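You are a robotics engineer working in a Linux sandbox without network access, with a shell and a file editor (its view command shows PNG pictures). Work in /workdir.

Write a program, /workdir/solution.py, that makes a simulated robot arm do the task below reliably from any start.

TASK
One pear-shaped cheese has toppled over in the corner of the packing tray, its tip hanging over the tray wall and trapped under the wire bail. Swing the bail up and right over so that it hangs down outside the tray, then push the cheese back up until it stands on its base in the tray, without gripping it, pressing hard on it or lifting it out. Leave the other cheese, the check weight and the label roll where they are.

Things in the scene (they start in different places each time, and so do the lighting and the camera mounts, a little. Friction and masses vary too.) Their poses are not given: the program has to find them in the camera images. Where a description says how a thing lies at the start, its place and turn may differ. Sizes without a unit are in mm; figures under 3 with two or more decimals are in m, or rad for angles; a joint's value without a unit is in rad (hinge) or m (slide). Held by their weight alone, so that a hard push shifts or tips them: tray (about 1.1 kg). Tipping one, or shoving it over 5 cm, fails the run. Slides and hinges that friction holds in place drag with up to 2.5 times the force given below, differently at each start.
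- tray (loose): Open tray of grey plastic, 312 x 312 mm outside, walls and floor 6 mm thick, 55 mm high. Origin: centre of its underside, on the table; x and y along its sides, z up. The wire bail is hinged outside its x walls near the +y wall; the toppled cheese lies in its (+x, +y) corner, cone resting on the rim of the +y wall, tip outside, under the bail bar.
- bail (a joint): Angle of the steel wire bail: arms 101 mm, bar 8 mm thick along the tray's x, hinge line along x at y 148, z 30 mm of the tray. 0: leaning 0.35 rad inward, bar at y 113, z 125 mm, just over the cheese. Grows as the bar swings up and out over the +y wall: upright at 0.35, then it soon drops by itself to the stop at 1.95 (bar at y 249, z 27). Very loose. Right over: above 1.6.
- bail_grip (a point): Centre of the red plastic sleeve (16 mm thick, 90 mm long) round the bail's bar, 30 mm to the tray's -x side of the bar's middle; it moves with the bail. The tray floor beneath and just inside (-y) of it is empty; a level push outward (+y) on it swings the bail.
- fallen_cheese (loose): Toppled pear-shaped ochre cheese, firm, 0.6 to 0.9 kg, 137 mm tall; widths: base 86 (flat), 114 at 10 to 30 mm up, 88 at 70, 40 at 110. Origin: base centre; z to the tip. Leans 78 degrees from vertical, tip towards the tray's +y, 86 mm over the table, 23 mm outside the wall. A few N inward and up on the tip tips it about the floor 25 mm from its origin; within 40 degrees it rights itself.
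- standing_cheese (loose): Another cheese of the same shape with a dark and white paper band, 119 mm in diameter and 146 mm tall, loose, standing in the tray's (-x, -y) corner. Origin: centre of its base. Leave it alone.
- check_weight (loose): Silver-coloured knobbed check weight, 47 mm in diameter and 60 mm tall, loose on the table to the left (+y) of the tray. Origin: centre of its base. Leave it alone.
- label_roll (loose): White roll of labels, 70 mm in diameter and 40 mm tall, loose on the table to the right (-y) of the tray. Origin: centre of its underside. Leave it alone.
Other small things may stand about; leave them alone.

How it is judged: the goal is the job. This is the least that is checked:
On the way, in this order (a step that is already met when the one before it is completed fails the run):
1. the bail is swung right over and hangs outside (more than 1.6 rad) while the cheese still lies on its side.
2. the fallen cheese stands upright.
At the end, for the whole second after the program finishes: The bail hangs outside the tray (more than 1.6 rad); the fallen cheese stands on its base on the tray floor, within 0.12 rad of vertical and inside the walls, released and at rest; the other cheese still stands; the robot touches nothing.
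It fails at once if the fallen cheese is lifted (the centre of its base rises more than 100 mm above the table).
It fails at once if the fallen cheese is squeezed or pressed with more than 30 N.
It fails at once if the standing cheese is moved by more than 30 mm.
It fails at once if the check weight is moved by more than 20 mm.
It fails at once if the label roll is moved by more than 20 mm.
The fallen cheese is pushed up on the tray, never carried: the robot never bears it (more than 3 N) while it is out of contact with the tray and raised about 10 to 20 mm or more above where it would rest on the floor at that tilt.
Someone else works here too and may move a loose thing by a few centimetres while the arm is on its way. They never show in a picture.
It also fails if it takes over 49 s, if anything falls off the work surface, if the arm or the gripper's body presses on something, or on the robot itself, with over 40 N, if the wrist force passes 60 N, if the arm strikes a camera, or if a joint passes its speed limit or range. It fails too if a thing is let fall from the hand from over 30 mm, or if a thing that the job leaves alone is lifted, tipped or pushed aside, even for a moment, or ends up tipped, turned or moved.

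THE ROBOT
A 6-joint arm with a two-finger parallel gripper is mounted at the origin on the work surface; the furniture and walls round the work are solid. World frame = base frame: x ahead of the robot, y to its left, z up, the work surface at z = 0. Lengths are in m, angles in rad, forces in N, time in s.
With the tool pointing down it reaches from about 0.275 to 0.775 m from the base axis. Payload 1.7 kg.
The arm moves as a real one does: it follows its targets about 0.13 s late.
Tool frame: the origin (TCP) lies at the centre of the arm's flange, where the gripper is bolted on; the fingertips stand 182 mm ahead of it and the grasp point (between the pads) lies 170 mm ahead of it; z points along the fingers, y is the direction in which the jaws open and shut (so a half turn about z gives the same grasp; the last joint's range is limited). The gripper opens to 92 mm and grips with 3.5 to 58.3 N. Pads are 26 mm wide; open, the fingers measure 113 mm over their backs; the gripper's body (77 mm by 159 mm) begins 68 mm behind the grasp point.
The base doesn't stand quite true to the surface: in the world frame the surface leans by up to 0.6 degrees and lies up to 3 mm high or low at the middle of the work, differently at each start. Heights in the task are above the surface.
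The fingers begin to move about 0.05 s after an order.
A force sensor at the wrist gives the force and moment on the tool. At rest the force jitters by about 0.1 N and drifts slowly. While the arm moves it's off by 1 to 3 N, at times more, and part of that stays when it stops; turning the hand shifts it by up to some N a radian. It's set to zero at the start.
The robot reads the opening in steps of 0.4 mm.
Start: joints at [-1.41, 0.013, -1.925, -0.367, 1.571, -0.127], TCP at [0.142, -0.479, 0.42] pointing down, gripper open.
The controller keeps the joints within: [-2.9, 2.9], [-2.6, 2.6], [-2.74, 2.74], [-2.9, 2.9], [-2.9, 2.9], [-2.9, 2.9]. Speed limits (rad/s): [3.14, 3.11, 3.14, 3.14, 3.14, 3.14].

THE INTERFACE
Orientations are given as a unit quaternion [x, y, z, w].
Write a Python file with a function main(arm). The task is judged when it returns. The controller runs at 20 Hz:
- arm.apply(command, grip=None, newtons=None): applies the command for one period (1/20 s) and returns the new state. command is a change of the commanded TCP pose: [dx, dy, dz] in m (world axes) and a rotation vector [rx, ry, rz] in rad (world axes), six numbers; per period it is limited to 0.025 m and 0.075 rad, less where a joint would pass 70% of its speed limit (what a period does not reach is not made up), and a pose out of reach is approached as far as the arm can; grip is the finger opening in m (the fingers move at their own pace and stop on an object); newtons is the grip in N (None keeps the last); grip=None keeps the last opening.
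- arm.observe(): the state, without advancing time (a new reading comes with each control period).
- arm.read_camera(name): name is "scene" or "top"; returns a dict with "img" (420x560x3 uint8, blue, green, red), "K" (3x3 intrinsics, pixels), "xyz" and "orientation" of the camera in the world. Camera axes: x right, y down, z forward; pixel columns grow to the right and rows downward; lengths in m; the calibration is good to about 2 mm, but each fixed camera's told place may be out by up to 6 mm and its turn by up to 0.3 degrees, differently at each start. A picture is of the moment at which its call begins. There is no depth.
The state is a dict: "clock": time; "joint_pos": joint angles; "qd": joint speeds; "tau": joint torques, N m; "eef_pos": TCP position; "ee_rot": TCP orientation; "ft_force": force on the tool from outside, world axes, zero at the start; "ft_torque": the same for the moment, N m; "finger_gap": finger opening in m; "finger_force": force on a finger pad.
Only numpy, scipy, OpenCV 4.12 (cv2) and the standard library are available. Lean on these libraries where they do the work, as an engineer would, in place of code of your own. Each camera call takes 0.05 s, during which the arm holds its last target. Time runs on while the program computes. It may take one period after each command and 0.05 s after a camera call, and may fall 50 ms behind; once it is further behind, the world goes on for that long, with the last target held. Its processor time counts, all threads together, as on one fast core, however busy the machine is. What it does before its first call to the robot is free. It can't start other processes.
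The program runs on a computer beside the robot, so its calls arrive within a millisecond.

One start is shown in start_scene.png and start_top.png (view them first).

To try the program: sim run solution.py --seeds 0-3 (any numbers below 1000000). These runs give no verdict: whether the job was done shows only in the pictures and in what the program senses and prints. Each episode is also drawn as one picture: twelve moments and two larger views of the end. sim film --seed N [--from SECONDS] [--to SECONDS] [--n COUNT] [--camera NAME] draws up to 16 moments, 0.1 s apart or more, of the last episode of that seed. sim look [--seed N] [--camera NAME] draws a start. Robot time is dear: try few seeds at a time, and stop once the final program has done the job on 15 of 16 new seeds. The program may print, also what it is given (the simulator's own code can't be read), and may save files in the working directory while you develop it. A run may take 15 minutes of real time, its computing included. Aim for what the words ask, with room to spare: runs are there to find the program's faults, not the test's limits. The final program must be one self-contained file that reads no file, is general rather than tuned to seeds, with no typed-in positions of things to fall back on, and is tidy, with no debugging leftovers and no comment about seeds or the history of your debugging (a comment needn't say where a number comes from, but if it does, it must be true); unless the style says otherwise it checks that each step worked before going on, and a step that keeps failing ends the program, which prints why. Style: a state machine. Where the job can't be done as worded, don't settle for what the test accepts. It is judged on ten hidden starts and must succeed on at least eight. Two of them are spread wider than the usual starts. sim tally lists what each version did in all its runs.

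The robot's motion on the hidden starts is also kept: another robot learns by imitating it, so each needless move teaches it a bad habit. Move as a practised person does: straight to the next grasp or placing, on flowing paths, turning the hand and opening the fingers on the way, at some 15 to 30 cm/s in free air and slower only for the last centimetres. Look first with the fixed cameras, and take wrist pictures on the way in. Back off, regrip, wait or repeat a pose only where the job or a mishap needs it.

View /workdir/start_scene.png

View /workdir/start_top.png

```bash
cd /workdir; ls -la; sim --help; sim run --help; sim look --help; nproc; python3 -c "import cv2,scipy,numpy;print(cv2.__version__,scipy.__version__,numpy.__version__)"
```

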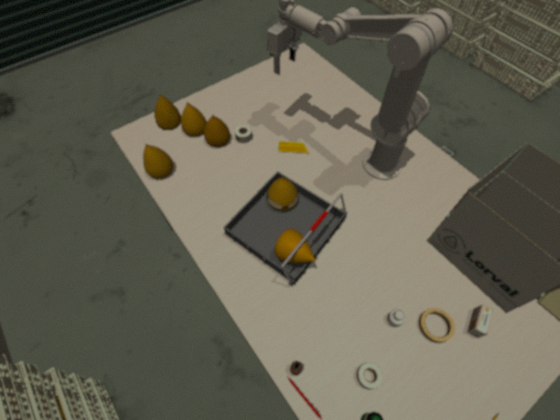

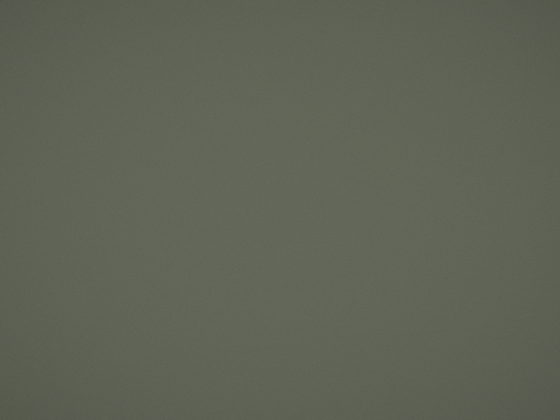

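```text
total 604
drwxr-xr-x  3 agent agent   4096 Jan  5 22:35 .
drwxr-xr-x 23 root  root    4096 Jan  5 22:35 ..
drwxr-xr-x  2 agent agent   4096 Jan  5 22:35 pics
-rw-r--r--  1 agent agent 339012 Jan  1  1970 start_scene.png
-rw-r--r--  1 agent agent 265554 Jan  1  1970 start_top.png
usage: sim [-h] {run,look,film,tally} ...

positional arguments:
  {run,look,film,tally}

options:
  -h, --help            show this help message and exit
usage: sim run [-h] [--seeds SEEDS] [--film] program

positional arguments:
  program

options:
  -h, --help     show this help message and exit
  --seeds SEEDS
  --film
usage: sim look [-h] [--seed SEED] [--camera CAMERA]

options:
  -h, --help       show this help message and exit
  --seed SEED
  --camera CAMERA
4
4.12.0 1.16.1 2.3.5
```

```bash
cd /workdir; cat > probe.py <<'E'
import numpy as np, cv2, pickle, os, time
def main(arm):
    s=arm.observe()
    d={n:arm.read_camera(n) for n in ("scene","top")}
    d['more']=[arm.read_camera("scene")['img'] for i in range(3)]
    d['s']=s
    for n in ("scene","top"): print(n,{k:np.round(v,4).tolist() for k,v in d[n].items() if k!='img'}, d[n]['img'].std((0,1)))
    print(s)
    os.makedirs('data',exist_ok=True)
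    pickle.dump(d,open('data/p_%d.pkl'%time.time_ns(),'wb'))
E
sim run probe.py --seeds 0-1; sim look --seed 2 --camera top; sim look --seed 3; ls pics data
```

```text
seed 0: ran (1.55 s)
  peaks (forces smoothed over 0.04 s; joint_speed as a share of its limit): {'wrist_N': 0.01, 'joint_speed': 0.0}
  printed:
    scene {'K': [[347.6138, 0.0, 275.7745], [0.0, 347.6138, 210.9926], [0.0, 0.0, 1.0]], 'xyz': [0.8657, 0.4687, 1.0991], 'orientation': [0.3003, 0.9131, -0.2627, -0.0837]} [33.52231457 34.99585788 37.7378288 ]
    top {'K': [[560.3086, 0.0, 282.913], [0.0, 560.3086, 205.6954], [0.0, 0.0, 1.0]], 'xyz': [-0.9271, 0.1401, 1.954], 'orientation': [-0.6308, 0.7027, -0.2443, 0.2205]} [2.71097537 2.88842179 2.97808663]
    {'clock': 0.0, 'joint_pos': array([-1.40980015,  0.01329289, -1.9260145 , -0.367203  ,  1.57080084,
           -0.1268029 ]), 'qd': array([ 1.24370310e-03, -3.96527721e-04, -2.40576727e-03, -1.13466662e-03,
           -1.85002114e-03, -5.03414080e-05]), 'tau': array([-2.67147058e-02, -1.72285014e+01,  1.31226364e+01, -3.17876362e+00,
           -4.46332484e-03,  2.00105940e-03]), 'eef_pos': array([ 0.14192418, -0.47940038,  0.41965308]), 'ee_rot': array([ 8.01199714e-01, -5.98396683e-01, -4.68742027e-04, -4.56121357e-04]), 'ft_force': array([0., 0., 0.]), 'ft_torque': array([-3.55651279e-05, -5.00412712e-04,  3.02704854e-04]), 'finger_force': 0.0, 'finger_gap': 0.0918}
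seed 1: ran (1.55 s)
  peaks (forces smoothed over 0.04 s; joint_speed as a share of its limit): {'wrist_N': 0.01, 'joint_speed': 0.0}
  printed:
    scene {'K': [[347.6138, 0.0, 275.7745], [0.0, 347.6138, 210.9926], [0.0, 0.0, 1.0]], 'xyz': [0.8908, 0.4938, 1.093], 'orientation': [0.2772, 0.9223, -0.2568, -0.0808]} [31.13472944 33.84801236 37.60425859]
    top {'K': [[560.3086, 0.0, 282.913], [0.0, 560.3086, 205.6954], [0.0, 0.0, 1.0]], 'xyz': [-0.9115, 0.1413, 1.9574], 'orientation': [-0.6219, 0.7147, -0.2368, 0.2155]} [2.54879305 2.82480799 2.96208505]
    {'clock': 0.0, 'joint_pos': array([-1.40980371,  0.01329649, -1.92601567, -0.36720411,  1.57079935,
           -0.12679929]), 'qd': array([-0.00025946,  0.00041235, -0.00246628, -0.00139109,  0.00226041,
            0.00195114]), 'tau': array([ 1.15714303e-01, -1.73336993e+01,  1.31028911e+01, -3.17446291e+00,
            8.70245578e-03,  4.86849907e-03]), 'eef_pos': array([ 0.14192248, -0.47940133,  0.41965094]), 'ee_rot': array([ 8.01197566e-01, -5.98399557e-01, -4.70572724e-04, -4.56855860e-04]), 'ft_force': array([0., 0., 0.]), 'ft_torque': array([0.00580007, 0.00386649, 0.00218553]), 'finger_force': 0.0, 'finger_gap': 0.0918}
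2 run
picture: /workdir/pics/look_1.png
picture: /workdir/pics/look_2.png
data:
p_1799188562503468766.pkl
p_1799188562631124968.pkl

pics:
look_1.png
look_2.png
```

View /workdir/pics/look_1.png

View /workdir/pics/look_2.png

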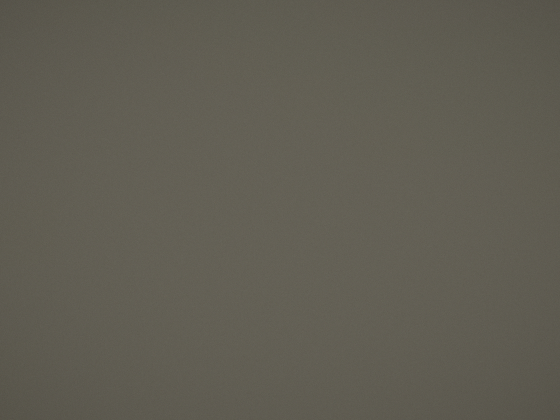

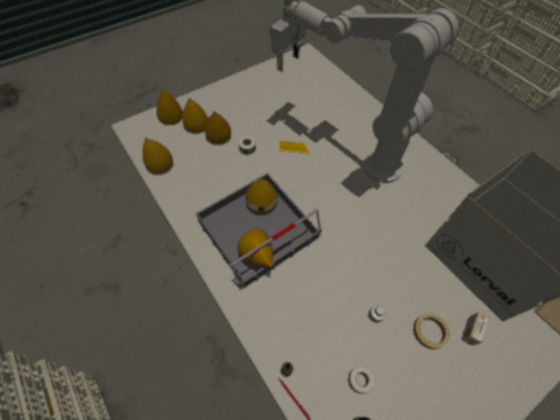

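```bash
cd /workdir; sim run probe.py --seeds 2-11 | grep -E "scene|top" | cut -c1-20,95-; cat > common.py <<'E'
import numpy as np, cv2, pickle, glob
from scipy.spatial.transform import Rotation as R
def load(): return [pickle.load(open(f,'rb')) for f in sorted(glob.glob('data/p_*.pkl'))]
def proj(c,P):
    p=R.from_quat(c['orientation']).inv().apply(np.atleast_2d(P)-c['xyz'])@np.array(c['K']).T
    return p[:,:2]/p[:,2:]
E
python3 -c "
from common import *
D=load()
T=[cv2.resize(d['scene']['img'][140:320,180:380],None,fx=2.5,fy=2.5,interpolation=cv2.INTER_CUBIC) for d in D]
cv2.imwrite('a.png',np.vstack([np.hstack(T[i:i+4]) for i in (0,4,8)]))
T=[cv2.resize(d['scene']['img'][150:310,190:360],None,fx=5.5,fy=5.5,interpolation=cv2.INTER_CUBIC) for d in D[:2]]
cv2.imwrite('b.png',np.hstack(T))
"
```

View /workdir/a.png

View /workdir/b.png

```text
    scene {'K': [[34: [0.8589, 0.4668, 1.1057], 'orientation': [0.2765, 0.9232, -0.2544, -0.0803]} [39.56339594 40.80820007 41.0398752 ]
    top {'K': [[560.-0.9449, 0.119, 1.9724], 'orientation': [-0.6201, 0.7131, -0.2373, 0.2252]} [2.72551242 2.88793669 2.98635762]
    scene {'K': [[34: [0.8594, 0.483, 1.1091], 'orientation': [0.2832, 0.9211, -0.2551, -0.0797]} [33.0716174  34.03371466 36.21968875]
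    top {'K': [[560.-0.9456, 0.1266, 1.953], 'orientation': [-0.628, 0.7051, -0.2429, 0.2224]} [2.76148318 2.8530221  2.9285169 ]
    scene {'K': [[34: [0.8835, 0.499, 1.118], 'orientation': [0.2699, 0.923, -0.2619, -0.0814]} [38.09106952 39.99766196 38.6525179 ]
    top {'K': [[560.-0.914, 0.1419, 1.9534], 'orientation': [-0.6177, 0.7154, -0.242, 0.2193]} [3.06997689 2.97612507 2.8779781 ]
    scene {'K': [[34: [0.8726, 0.493, 1.0985], 'orientation': [0.2725, 0.9226, -0.2623, -0.0761]} [41.92900196 44.38724349 41.65088851]
    top {'K': [[560.-0.9507, 0.1217, 1.973], 'orientation': [-0.622, 0.7103, -0.2413, 0.2244]} [2.87446758 2.89021288 2.79089696]
    scene {'K': [[34: [0.8912, 0.5007, 1.1198], 'orientation': [0.2879, 0.917, -0.2642, -0.0798]} [40.9347794  40.57782959 40.44779195]
    top {'K': [[560.-0.9292, 0.1165, 1.9862], 'orientation': [-0.6434, 0.6949, -0.2407, 0.2126]} [2.74154986 2.67822128 2.6298233 ]
    scene {'K': [[34: [0.8465, 0.4726, 1.0977], 'orientation': [0.2687, 0.924, -0.2618, -0.0738]} [37.7238626  40.49925167 42.29192268]
    top {'K': [[560.-0.9354, 0.1334, 1.9383], 'orientation': [-0.6137, 0.7166, -0.2439, 0.2242]} [2.61426884 2.67318575 2.62949364]
    scene {'K': [[34: [0.8545, 0.4952, 1.1121], 'orientation': [0.2482, 0.9305, -0.2594, -0.0726]} [36.62981802 41.11358812 38.55767376]
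    top {'K': [[560.-0.9453, 0.1467, 1.9688], 'orientation': [-0.6165, 0.7151, -0.2438, 0.2215]} [2.8881783  3.00185024 2.87977798]
    scene {'K': [[34: [0.8694, 0.5109, 1.0893], 'orientation': [0.2725, 0.9162, -0.2811, -0.0852]} [40.02289646 41.98020529 43.32473014]
    top {'K': [[560.-0.9402, 0.1409, 1.9781], 'orientation': [-0.6402, 0.6947, -0.2457, 0.2174]} [2.8154718  2.90198239 2.82992085]
    scene {'K': [[34: [0.8598, 0.4918, 1.0938], 'orientation': [0.2475, 0.9306, -0.2571, -0.081]} [30.43113782 33.14316371 36.71813998]
    top {'K': [[560.-0.925, 0.1274, 1.988], 'orientation': [-0.6146, 0.7192, -0.2379, 0.2204]} [2.73083279 2.96408011 3.10456958]
    scene {'K': [[34: [0.8485, 0.5022, 1.1115], 'orientation': [0.2684, 0.9251, -0.2569, -0.0786]} [26.0925963  26.1361033  29.12930686]
    top {'K': [[560.-0.9577, 0.1435, 1.9346], 'orientation': [-0.6351, 0.6967, -0.25, 0.2209]} [2.66356211 2.76909284 2.86411734]
```

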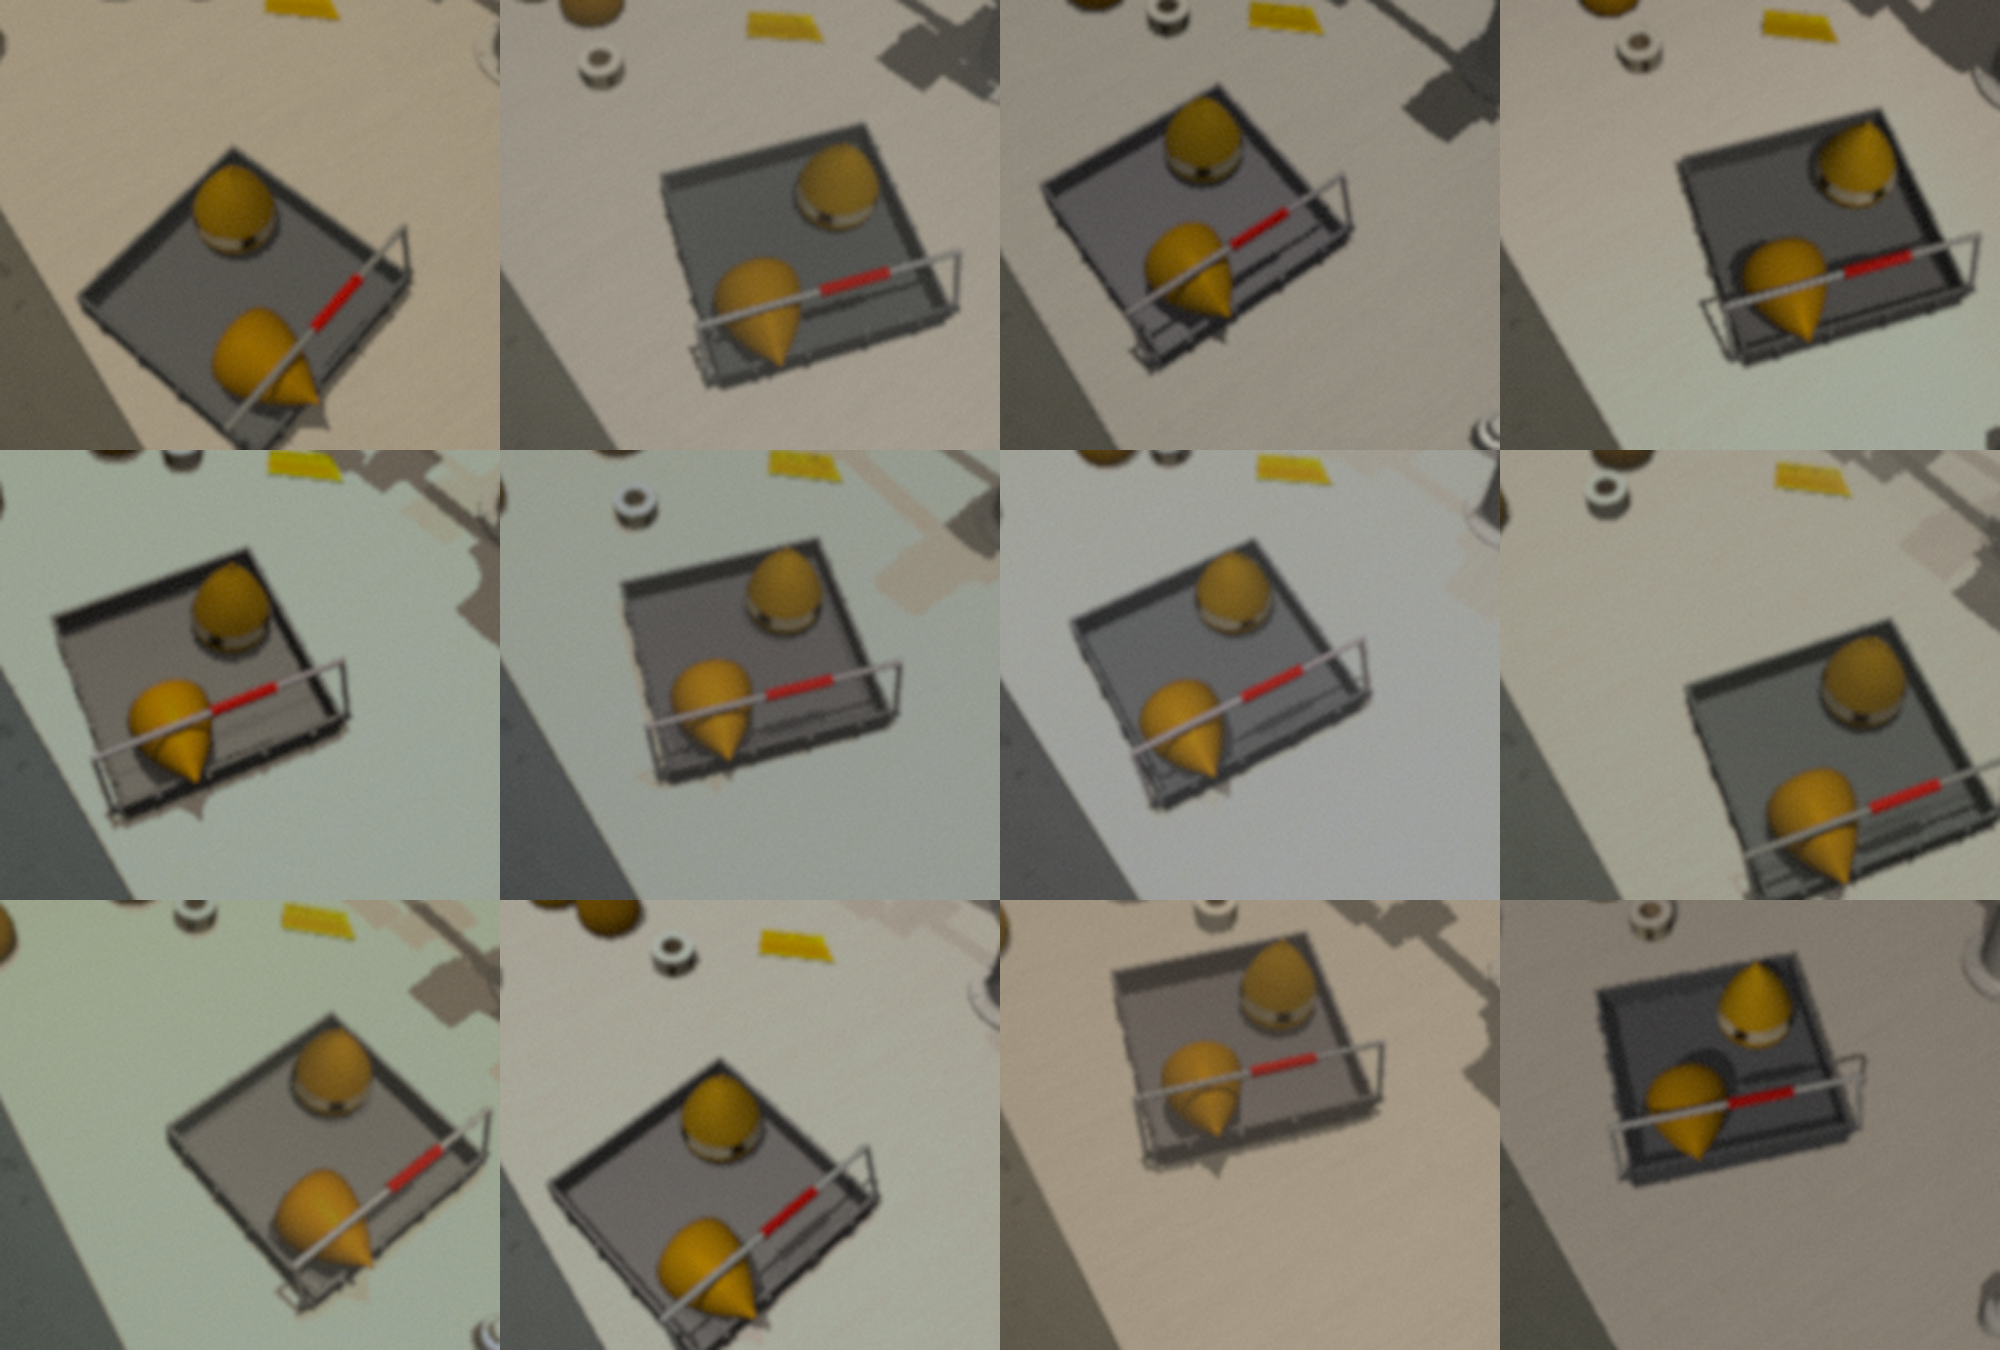

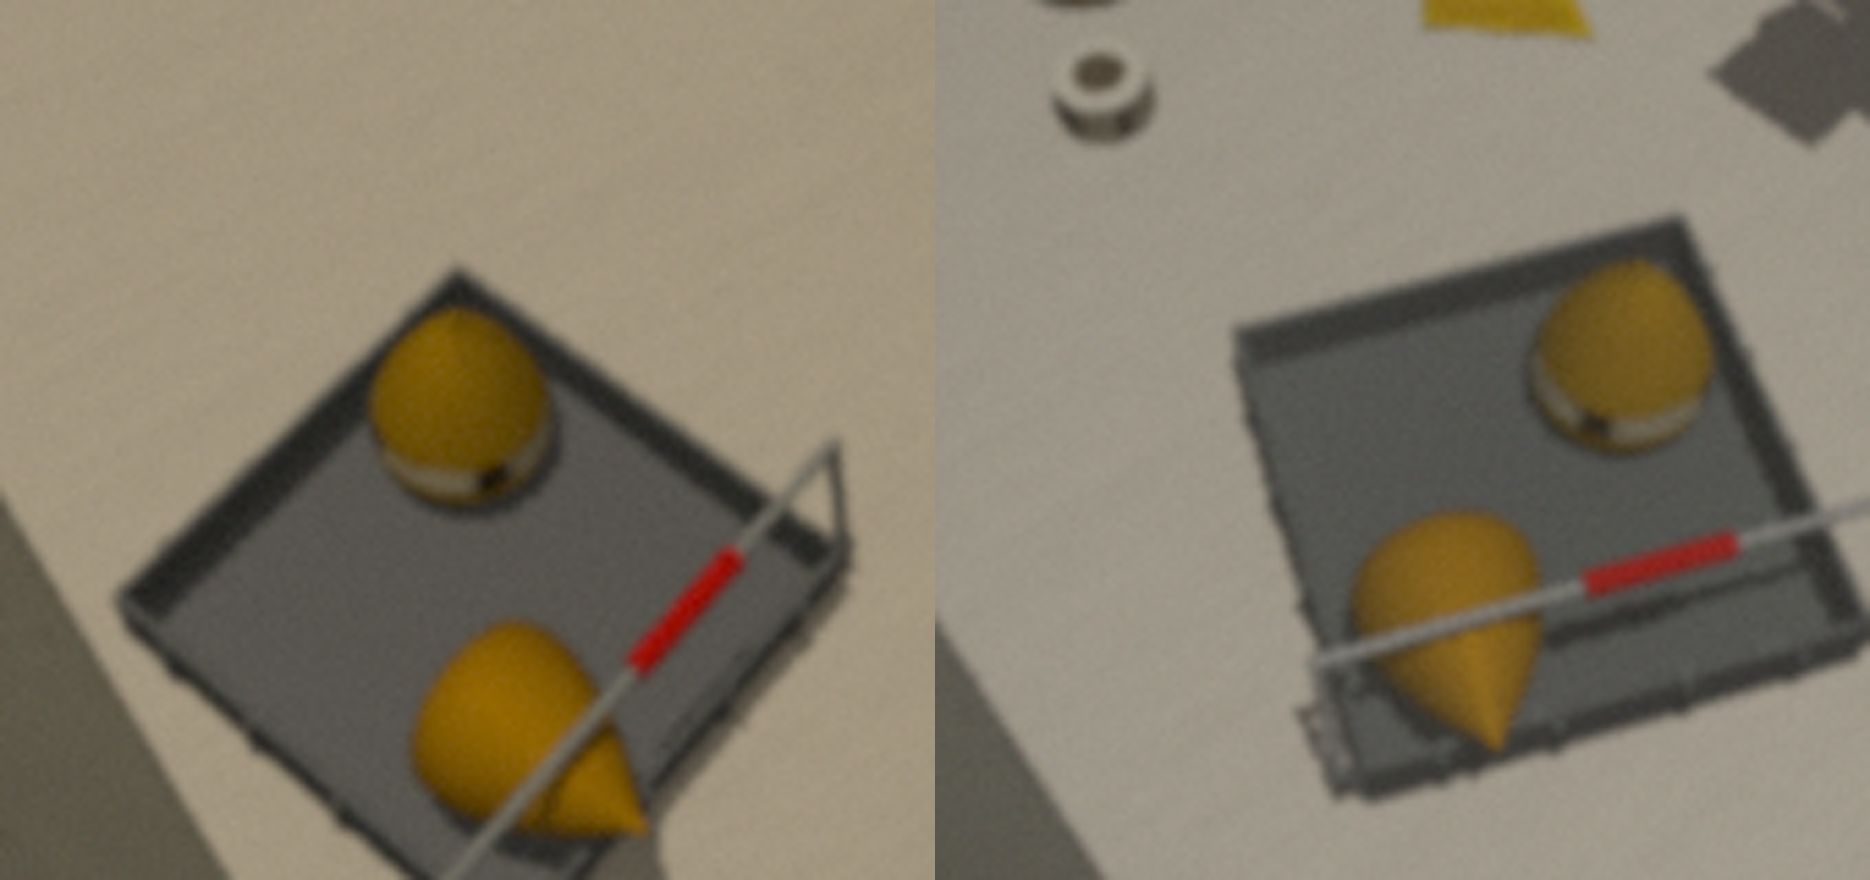

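```bash
cd /workdir; cat > vision.py <<'E'
"""Swing the bail out of the way, then push the toppled cheese back onto its base.

Both jobs are done with the back of the shut fingers. The scene camera finds the
tray, the bail and the cheese, follows them during each approach and checks each step.
"""
from dataclasses import dataclass

import cv2
import numpy as np
from scipy.interpolate import BSpline
from scipy.ndimage import map_coordinates
from scipy.optimize import least_squares
from scipy.spatial.transform import Rotation

UP = np.array([0.0, 0.0, 1.0])

# Tray and bail, in the tray's frame.
TRAY_HALF, TRAY_HEIGHT, TRAY_WALL = 0.156, 0.055, 0.006
HINGE_Y, HINGE_Z = 0.148, 0.030
BAIL_ARM, BAIL_UPRIGHT, BAIL_OVER, BAIL_STOP = 0.101, 0.35, 1.6, 1.95
SLEEVE_X, SLEEVE_LENGTH, SLEEVE_RADIUS = -0.030, 0.090, 0.008

# Cheese: (height, radius) from base to tip.
PROFILE = np.array([(0, 43), (10, 55), (20, 57), (30, 57), (50, 52), (70, 44),
                    (90, 33), (110, 20), (137, 2)]) / 1000
LYING_TILT = np.radians(78)


def heading(angle):
    return np.array([np.cos(angle), np.sin(angle), 0.0])


# ---------------------------------------------------------------- models

@dataclass
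class Tray:
    x: float
    y: float
    yaw: float

    @property
    def outward(self):
        return heading(self.yaw + np.pi / 2)

    @property
    def axes(self):
        return np.array([heading(self.yaw), self.outward, UP])

    def to_world(self, points):
        return np.asarray(points) @ self.axes + (self.x, self.y, 0)

    def to_local(self, points):
        return (np.asarray(points) - (self.x, self.y, 0)) @ self.axes.T

    def sleeve(self, bail_angle):
        """World position of the sleeve's centre at one bail angle or several."""
        lean = np.asarray(bail_angle, float) - BAIL_UPRIGHT
        return self.to_world(np.stack([np.full_like(lean, SLEEVE_X),
                                       HINGE_Y + BAIL_ARM * np.sin(lean),
                                       HINGE_Z + BAIL_ARM * np.cos(lean)], -1))


@dataclass
class Cheese:
    """The cheese on the tray floor: base centre, direction of its lean, and tilt."""
    x: float
    y: float
    azimuth: float
    tilt: float

    @property
    def axis(self):
        return np.sin(self.tilt) * heading(self.azimuth) + np.cos(self.tilt) * UP

    @property
    def base(self):
        depth = PROFILE @ (-np.cos(self.tilt), abs(np.sin(self.tilt)))
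        return np.array([self.x, self.y, TRAY_WALL + depth.max()])

    @property
    def tip(self):
        return self.base + PROFILE[-1, 0] * self.axis

    @property
    def middle(self):
        return self.base + 0.05 * self.axis

    def surface(self):
        side = heading(self.azimuth + np.pi / 2)
        under = np.cos(self.tilt) * heading(self.azimuth) - np.sin(self.tilt) * UP
        turn = np.linspace(0, 2 * np.pi, 32, endpoint=False)[:, None]
        ring = np.cos(turn) * side + np.sin(turn) * under
        height, radius = PROFILE.T[:, :, None, None]
        return (self.base + height * self.axis + radius * ring).reshape(-1, 3)


# ---------------------------------------------------------------- vision

class View:
    """One picture from the scene camera, with its geometry."""

    def __init__(self, shot):
        self.image = shot["img"]
        self.hsv = cv2.cvtColor(self.image, cv2.COLOR_BGR2HSV)
        self.centre = np.asarray(shot["xyz"], float)
        self.matrix = np.asarray(shot["K"]) @ Rotation.from_quat(shot["orientation"]).as_matrix().T

    def project(self, points):
        rays = (points - self.centre) @ self.matrix.T
        return rays[..., :2] / rays[..., 2:]

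    def on_plane(self, pixels, height):
        rays = np.c_[pixels, np.ones(len(pixels))] @ np.linalg.inv(self.matrix).T
        return self.centre + rays * (height - self.centre[2]) / rays[:, 2:]

    def red_blobs(self):
        return blobs(cv2.inRange(self.hsv, (0, 135, 50), (7, 255, 255))
                     | cv2.inRange(self.hsv, (172, 135, 50), (180, 255, 255)), 25)

    def ochre_blobs(self):
        return blobs(cv2.inRange(self.hsv, (12, 135, 30), (32, 255, 255)), 12)


def blobs(mask, min_area):
    """The pixels (column, row) of each connected patch of the mask."""
    _, labels, stats, _ = cv2.connectedComponentsWithStats(mask)
    return [np.argwhere(labels[y:y + h, x:x + w] == i)[:, ::-1] + (x, y)
            for i, (x, y, w, h, area) in enumerate(stats) if i and area >= min_area]


def fit_tray(view, tray):
    """Fit the tray's outline to dark-to-light edges; return it and the share that matches."""
    grey = cv2.GaussianBlur(view.hsv[..., 2].astype(np.float32), (3, 3), 0.7)
    box = np.array([(x, y, z) for x in (-TRAY_HALF, TRAY_HALF)
                    for y in (-TRAY_HALF, TRAY_HALF) for z in (0, TRAY_HEIGHT)])
    corners = view.project(tray.to_world(box))
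    hull = cv2.convexHull(corners.astype(np.float32), returnPoints=False).ravel()
    points, normals = [], []
    for a, b in zip(hull, np.roll(hull, -1)):
        du, dv = corners[b] - corners[a]
        length = np.hypot(du, dv)
        for share in np.arange(3, length - 3, 3) / length:
            points.append(box[a] + share * (box[b] - box[a]))
            normals.append((dv / length, -du / length))
    points, normals = np.array(points), np.array(normals)

    for reach in (6, 3):
        steps = np.arange(-reach - 1, reach + 1.1, 0.25)
        outline = view.project(tray.to_world(points))
        across = (outline[:, None] + steps[:, None] * normals[:, None]).T[::-1]
        level = map_coordinates(grey, across, order=1, mode="nearest")
        rise = level[8:] - level[:-8]
        edges = outline + steps[4 + rise.argmax(0), None] * normals
        clear = rise.max(0) > 12

        def misses(pose):
            return clear * ((view.project(Tray(*pose).to_world(points)) - edges) * normals).sum(1)

        fit = least_squares(misses, (tray.x, tray.y, tray.yaw), loss="soft_l1", f_scale=0.5,
                            x_scale=(0.01, 0.01, 0.05), ftol=1e-3, max_nfev=12)
        tray = Tray(*fit.x)
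    return tray, np.mean(clear & (abs(fit.fun) < 1.2))


def sleeve_trays(view, bail_angle):
    """Tray poses implied by each sleeve-shaped red patch, were the bail at this angle."""
    offset = Tray(0, 0, 0).sleeve(bail_angle)
    for pixels in view.red_blobs():
        spots = view.on_plane(pixels, offset[2])[:, :2]
        variances, directions = np.linalg.eigh(np.cov(spots.T))
        width, length = np.sqrt(12 * abs(variances))
        if abs(length - SLEEVE_LENGTH) < 0.015 and 0.008 < width < 0.028:
            along = np.arctan2(directions[1, 1], directions[0, 1])
            for yaw in (along, along - np.copysign(np.pi, along)):
                yield Tray(*(spots.mean(0) - Tray(0, 0, yaw).sleeve(bail_angle)[:2]), yaw)


def fit_cheese(view, guess, free_tilt=False):
    """Fit the cheese's outline to the ochre patches near the guess; return it and the miss in pixels."""
    near = view.project(guess.middle)
    parts = [p for p in view.ochre_blobs() if np.linalg.norm(p.mean(0) - near) < 32]
    if not parts:
        return guess, np.inf
    turn = np.linspace(0, 2 * np.pi, 48, endpoint=False)
    directions = np.array([np.cos(turn), np.sin(turn)])
    extents = (np.vstack(parts) @ directions).max(0)

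    def posed(p):
        return Cheese(*p) if free_tilt else Cheese(*p, guess.tilt)

    def misses(p):
        return (view.project(posed(p).surface()) @ directions).max(0) - extents

    count = 4 if free_tilt else 3
    fit = least_squares(misses, (guess.x, guess.y, guess.azimuth, guess.tilt)[:count],
                        x_scale=(0.01, 0.01, 0.1, 0.1)[:count], ftol=1e-3, max_nfev=15)
    return posed(fit.x), np.sqrt(np.mean(fit.fun ** 2))
E
cat > t1.py <<'E'
from common import load
from vision import *
import time
T=[]
for d in load():
    t0=time.process_time()
    v=View(d['scene'])
    c=[(fit_tray(v,t),t) for t in sleeve_trays(v,0)]
    (tr,sc),t0r=max(c,key=lambda a:a[0][1])
    g=Cheese(*tr.to_world((.08,.045,0))[:2],tr.yaw+np.pi/2,LYING_TILT)
    ch,e=fit_cheese(v,g); dt=time.process_time()-t0
    c2,e2=fit_cheese(v,g,True)
    print(np.round([tr.x,tr.y,tr.yaw],3),np.round([a[0][1] for a in c],2),'sl',np.round(tr.to_local(t0r.sleeve(0))*1e3,1),round(t0r.yaw-tr.yaw,3),'tip',np.round(tr.to_local(ch.tip)*1e3,1),'az %.2f e %.2f tilt %.0f %.2f  t %.3f'%(ch.azimuth-tr.yaw-np.pi/2,e,np.degrees(c2.tilt),e2,dt))
    o=(v.project(tr.to_world((0,0.03,.05)))-75).astype(int);S=3.3
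    im=cv2.resize(v.image[o[1]:o[1]+150,o[0]:o[0]+150],None,fx=S,fy=S,interpolation=cv2.INTER_CUBIC)
    f=lambda P:np.round((v.project(P)-o+.5)*S-.5).astype(np.int32)
    cv2.polylines(im,[cv2.convexHull(f(ch.surface()))],True,(255,0,0),1)
    cv2.polylines(im,[f(tr.to_world([(a*.156,b*.156,.055) for a,b in((1,1),(1,-1),(-1,-1),(-1,1))]))],True,(0,255,0),1)
    T.append(im)
cv2.imwrite('a.png',np.vstack([np.hstack(T[i:i+4]) for i in (0,4,8)]))
E
OMP_NUM_THREADS=1 python3 t1.py
```

View /workdir/a.png

```text
[0.621 0.116 0.264] [0.08 0.9 ] sl [-31.4 112.4 124.9] 0.001 tip [ 65.7 169.2  86.2] az -0.02 e 0.94 tilt 66 0.50  t 0.033
[ 0.478  0.063 -0.338] [0.23 0.97] sl [-33.6 111.4 124.9] -0.002 tip [ 82.3 174.6  86.2] az -0.05 e 1.04 tilt 69 0.70  t 0.024
[ 0.585 -0.04   0.028] [0.19 0.94] sl [-35.  111.4 124.9] -0.001 tip [ 55.6 176.4  86.2] az -0.02 e 0.86 tilt 70 0.61  t 0.022
[ 0.455  0.057 -0.285] [0.15 0.82] sl [-34.5 113.7 124.9] -0.014 tip [ 73.2 175.2  86.2] az -0.04 e 0.78 tilt 70 0.46  t 0.026
[ 0.618 -0.038 -0.167] [0.23 0.78] sl [-36.2 109.5 124.9] -0.001 tip [ 54.9 176.7  86.2] az -0.03 e 0.66 tilt 75 0.63  t 0.027
[ 0.524 -0.023 -0.293] [0.24 0.93] sl [-33.4 119.4 124.9] 0.004 tip [ 75.7 176.6  86.2] az -0.04 e 0.99 tilt 72 0.85  t 0.029
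[ 0.577 -0.036 -0.107] [0.23 0.93] sl [-32.6 111.4 124.9] 0.003 tip [ 86.9 176.1  86.2] az -0.05 e 1.06 tilt 70 0.84  t 0.028
[ 0.502  0.148 -0.209] [0.27 0.97] sl [-35.  110.9 124.9] -0.002 tip [ 64.9 173.3  86.2] az -0.05 e 0.96 tilt 68 0.61  t 0.031
[0.479 0.088 0.161] [0.17 0.97] sl [-34.4 121.6 124.9] 0.006 tip [ 81.7 173.7  86.2] az -0.03 e 1.35 tilt 63 0.82  t 0.030
[0.616 0.054 0.147] [0.22 0.83] sl [-34.5 112.8 124.9] 0.019 tip [ 76.3 175.5  86.2] az -0.03 e 0.97 tilt 69 0.71  t 0.029
[ 0.49  -0.108 -0.256] [0.19 0.87] sl [-33.7 106.4 124.9] -0.002 tip [ 71.7 169.2  86.2] az -0.05 e 1.24 tilt 69 0.84  t 0.027
[ 0.502 -0.085 -0.33 ] [0.19 0.96] sl [-26.8 123.5 124.9] -0.011 tip [ 66.3 176.8  86.2] az -0.04 e 0.74 tilt 71 0.42  t 0.031
```

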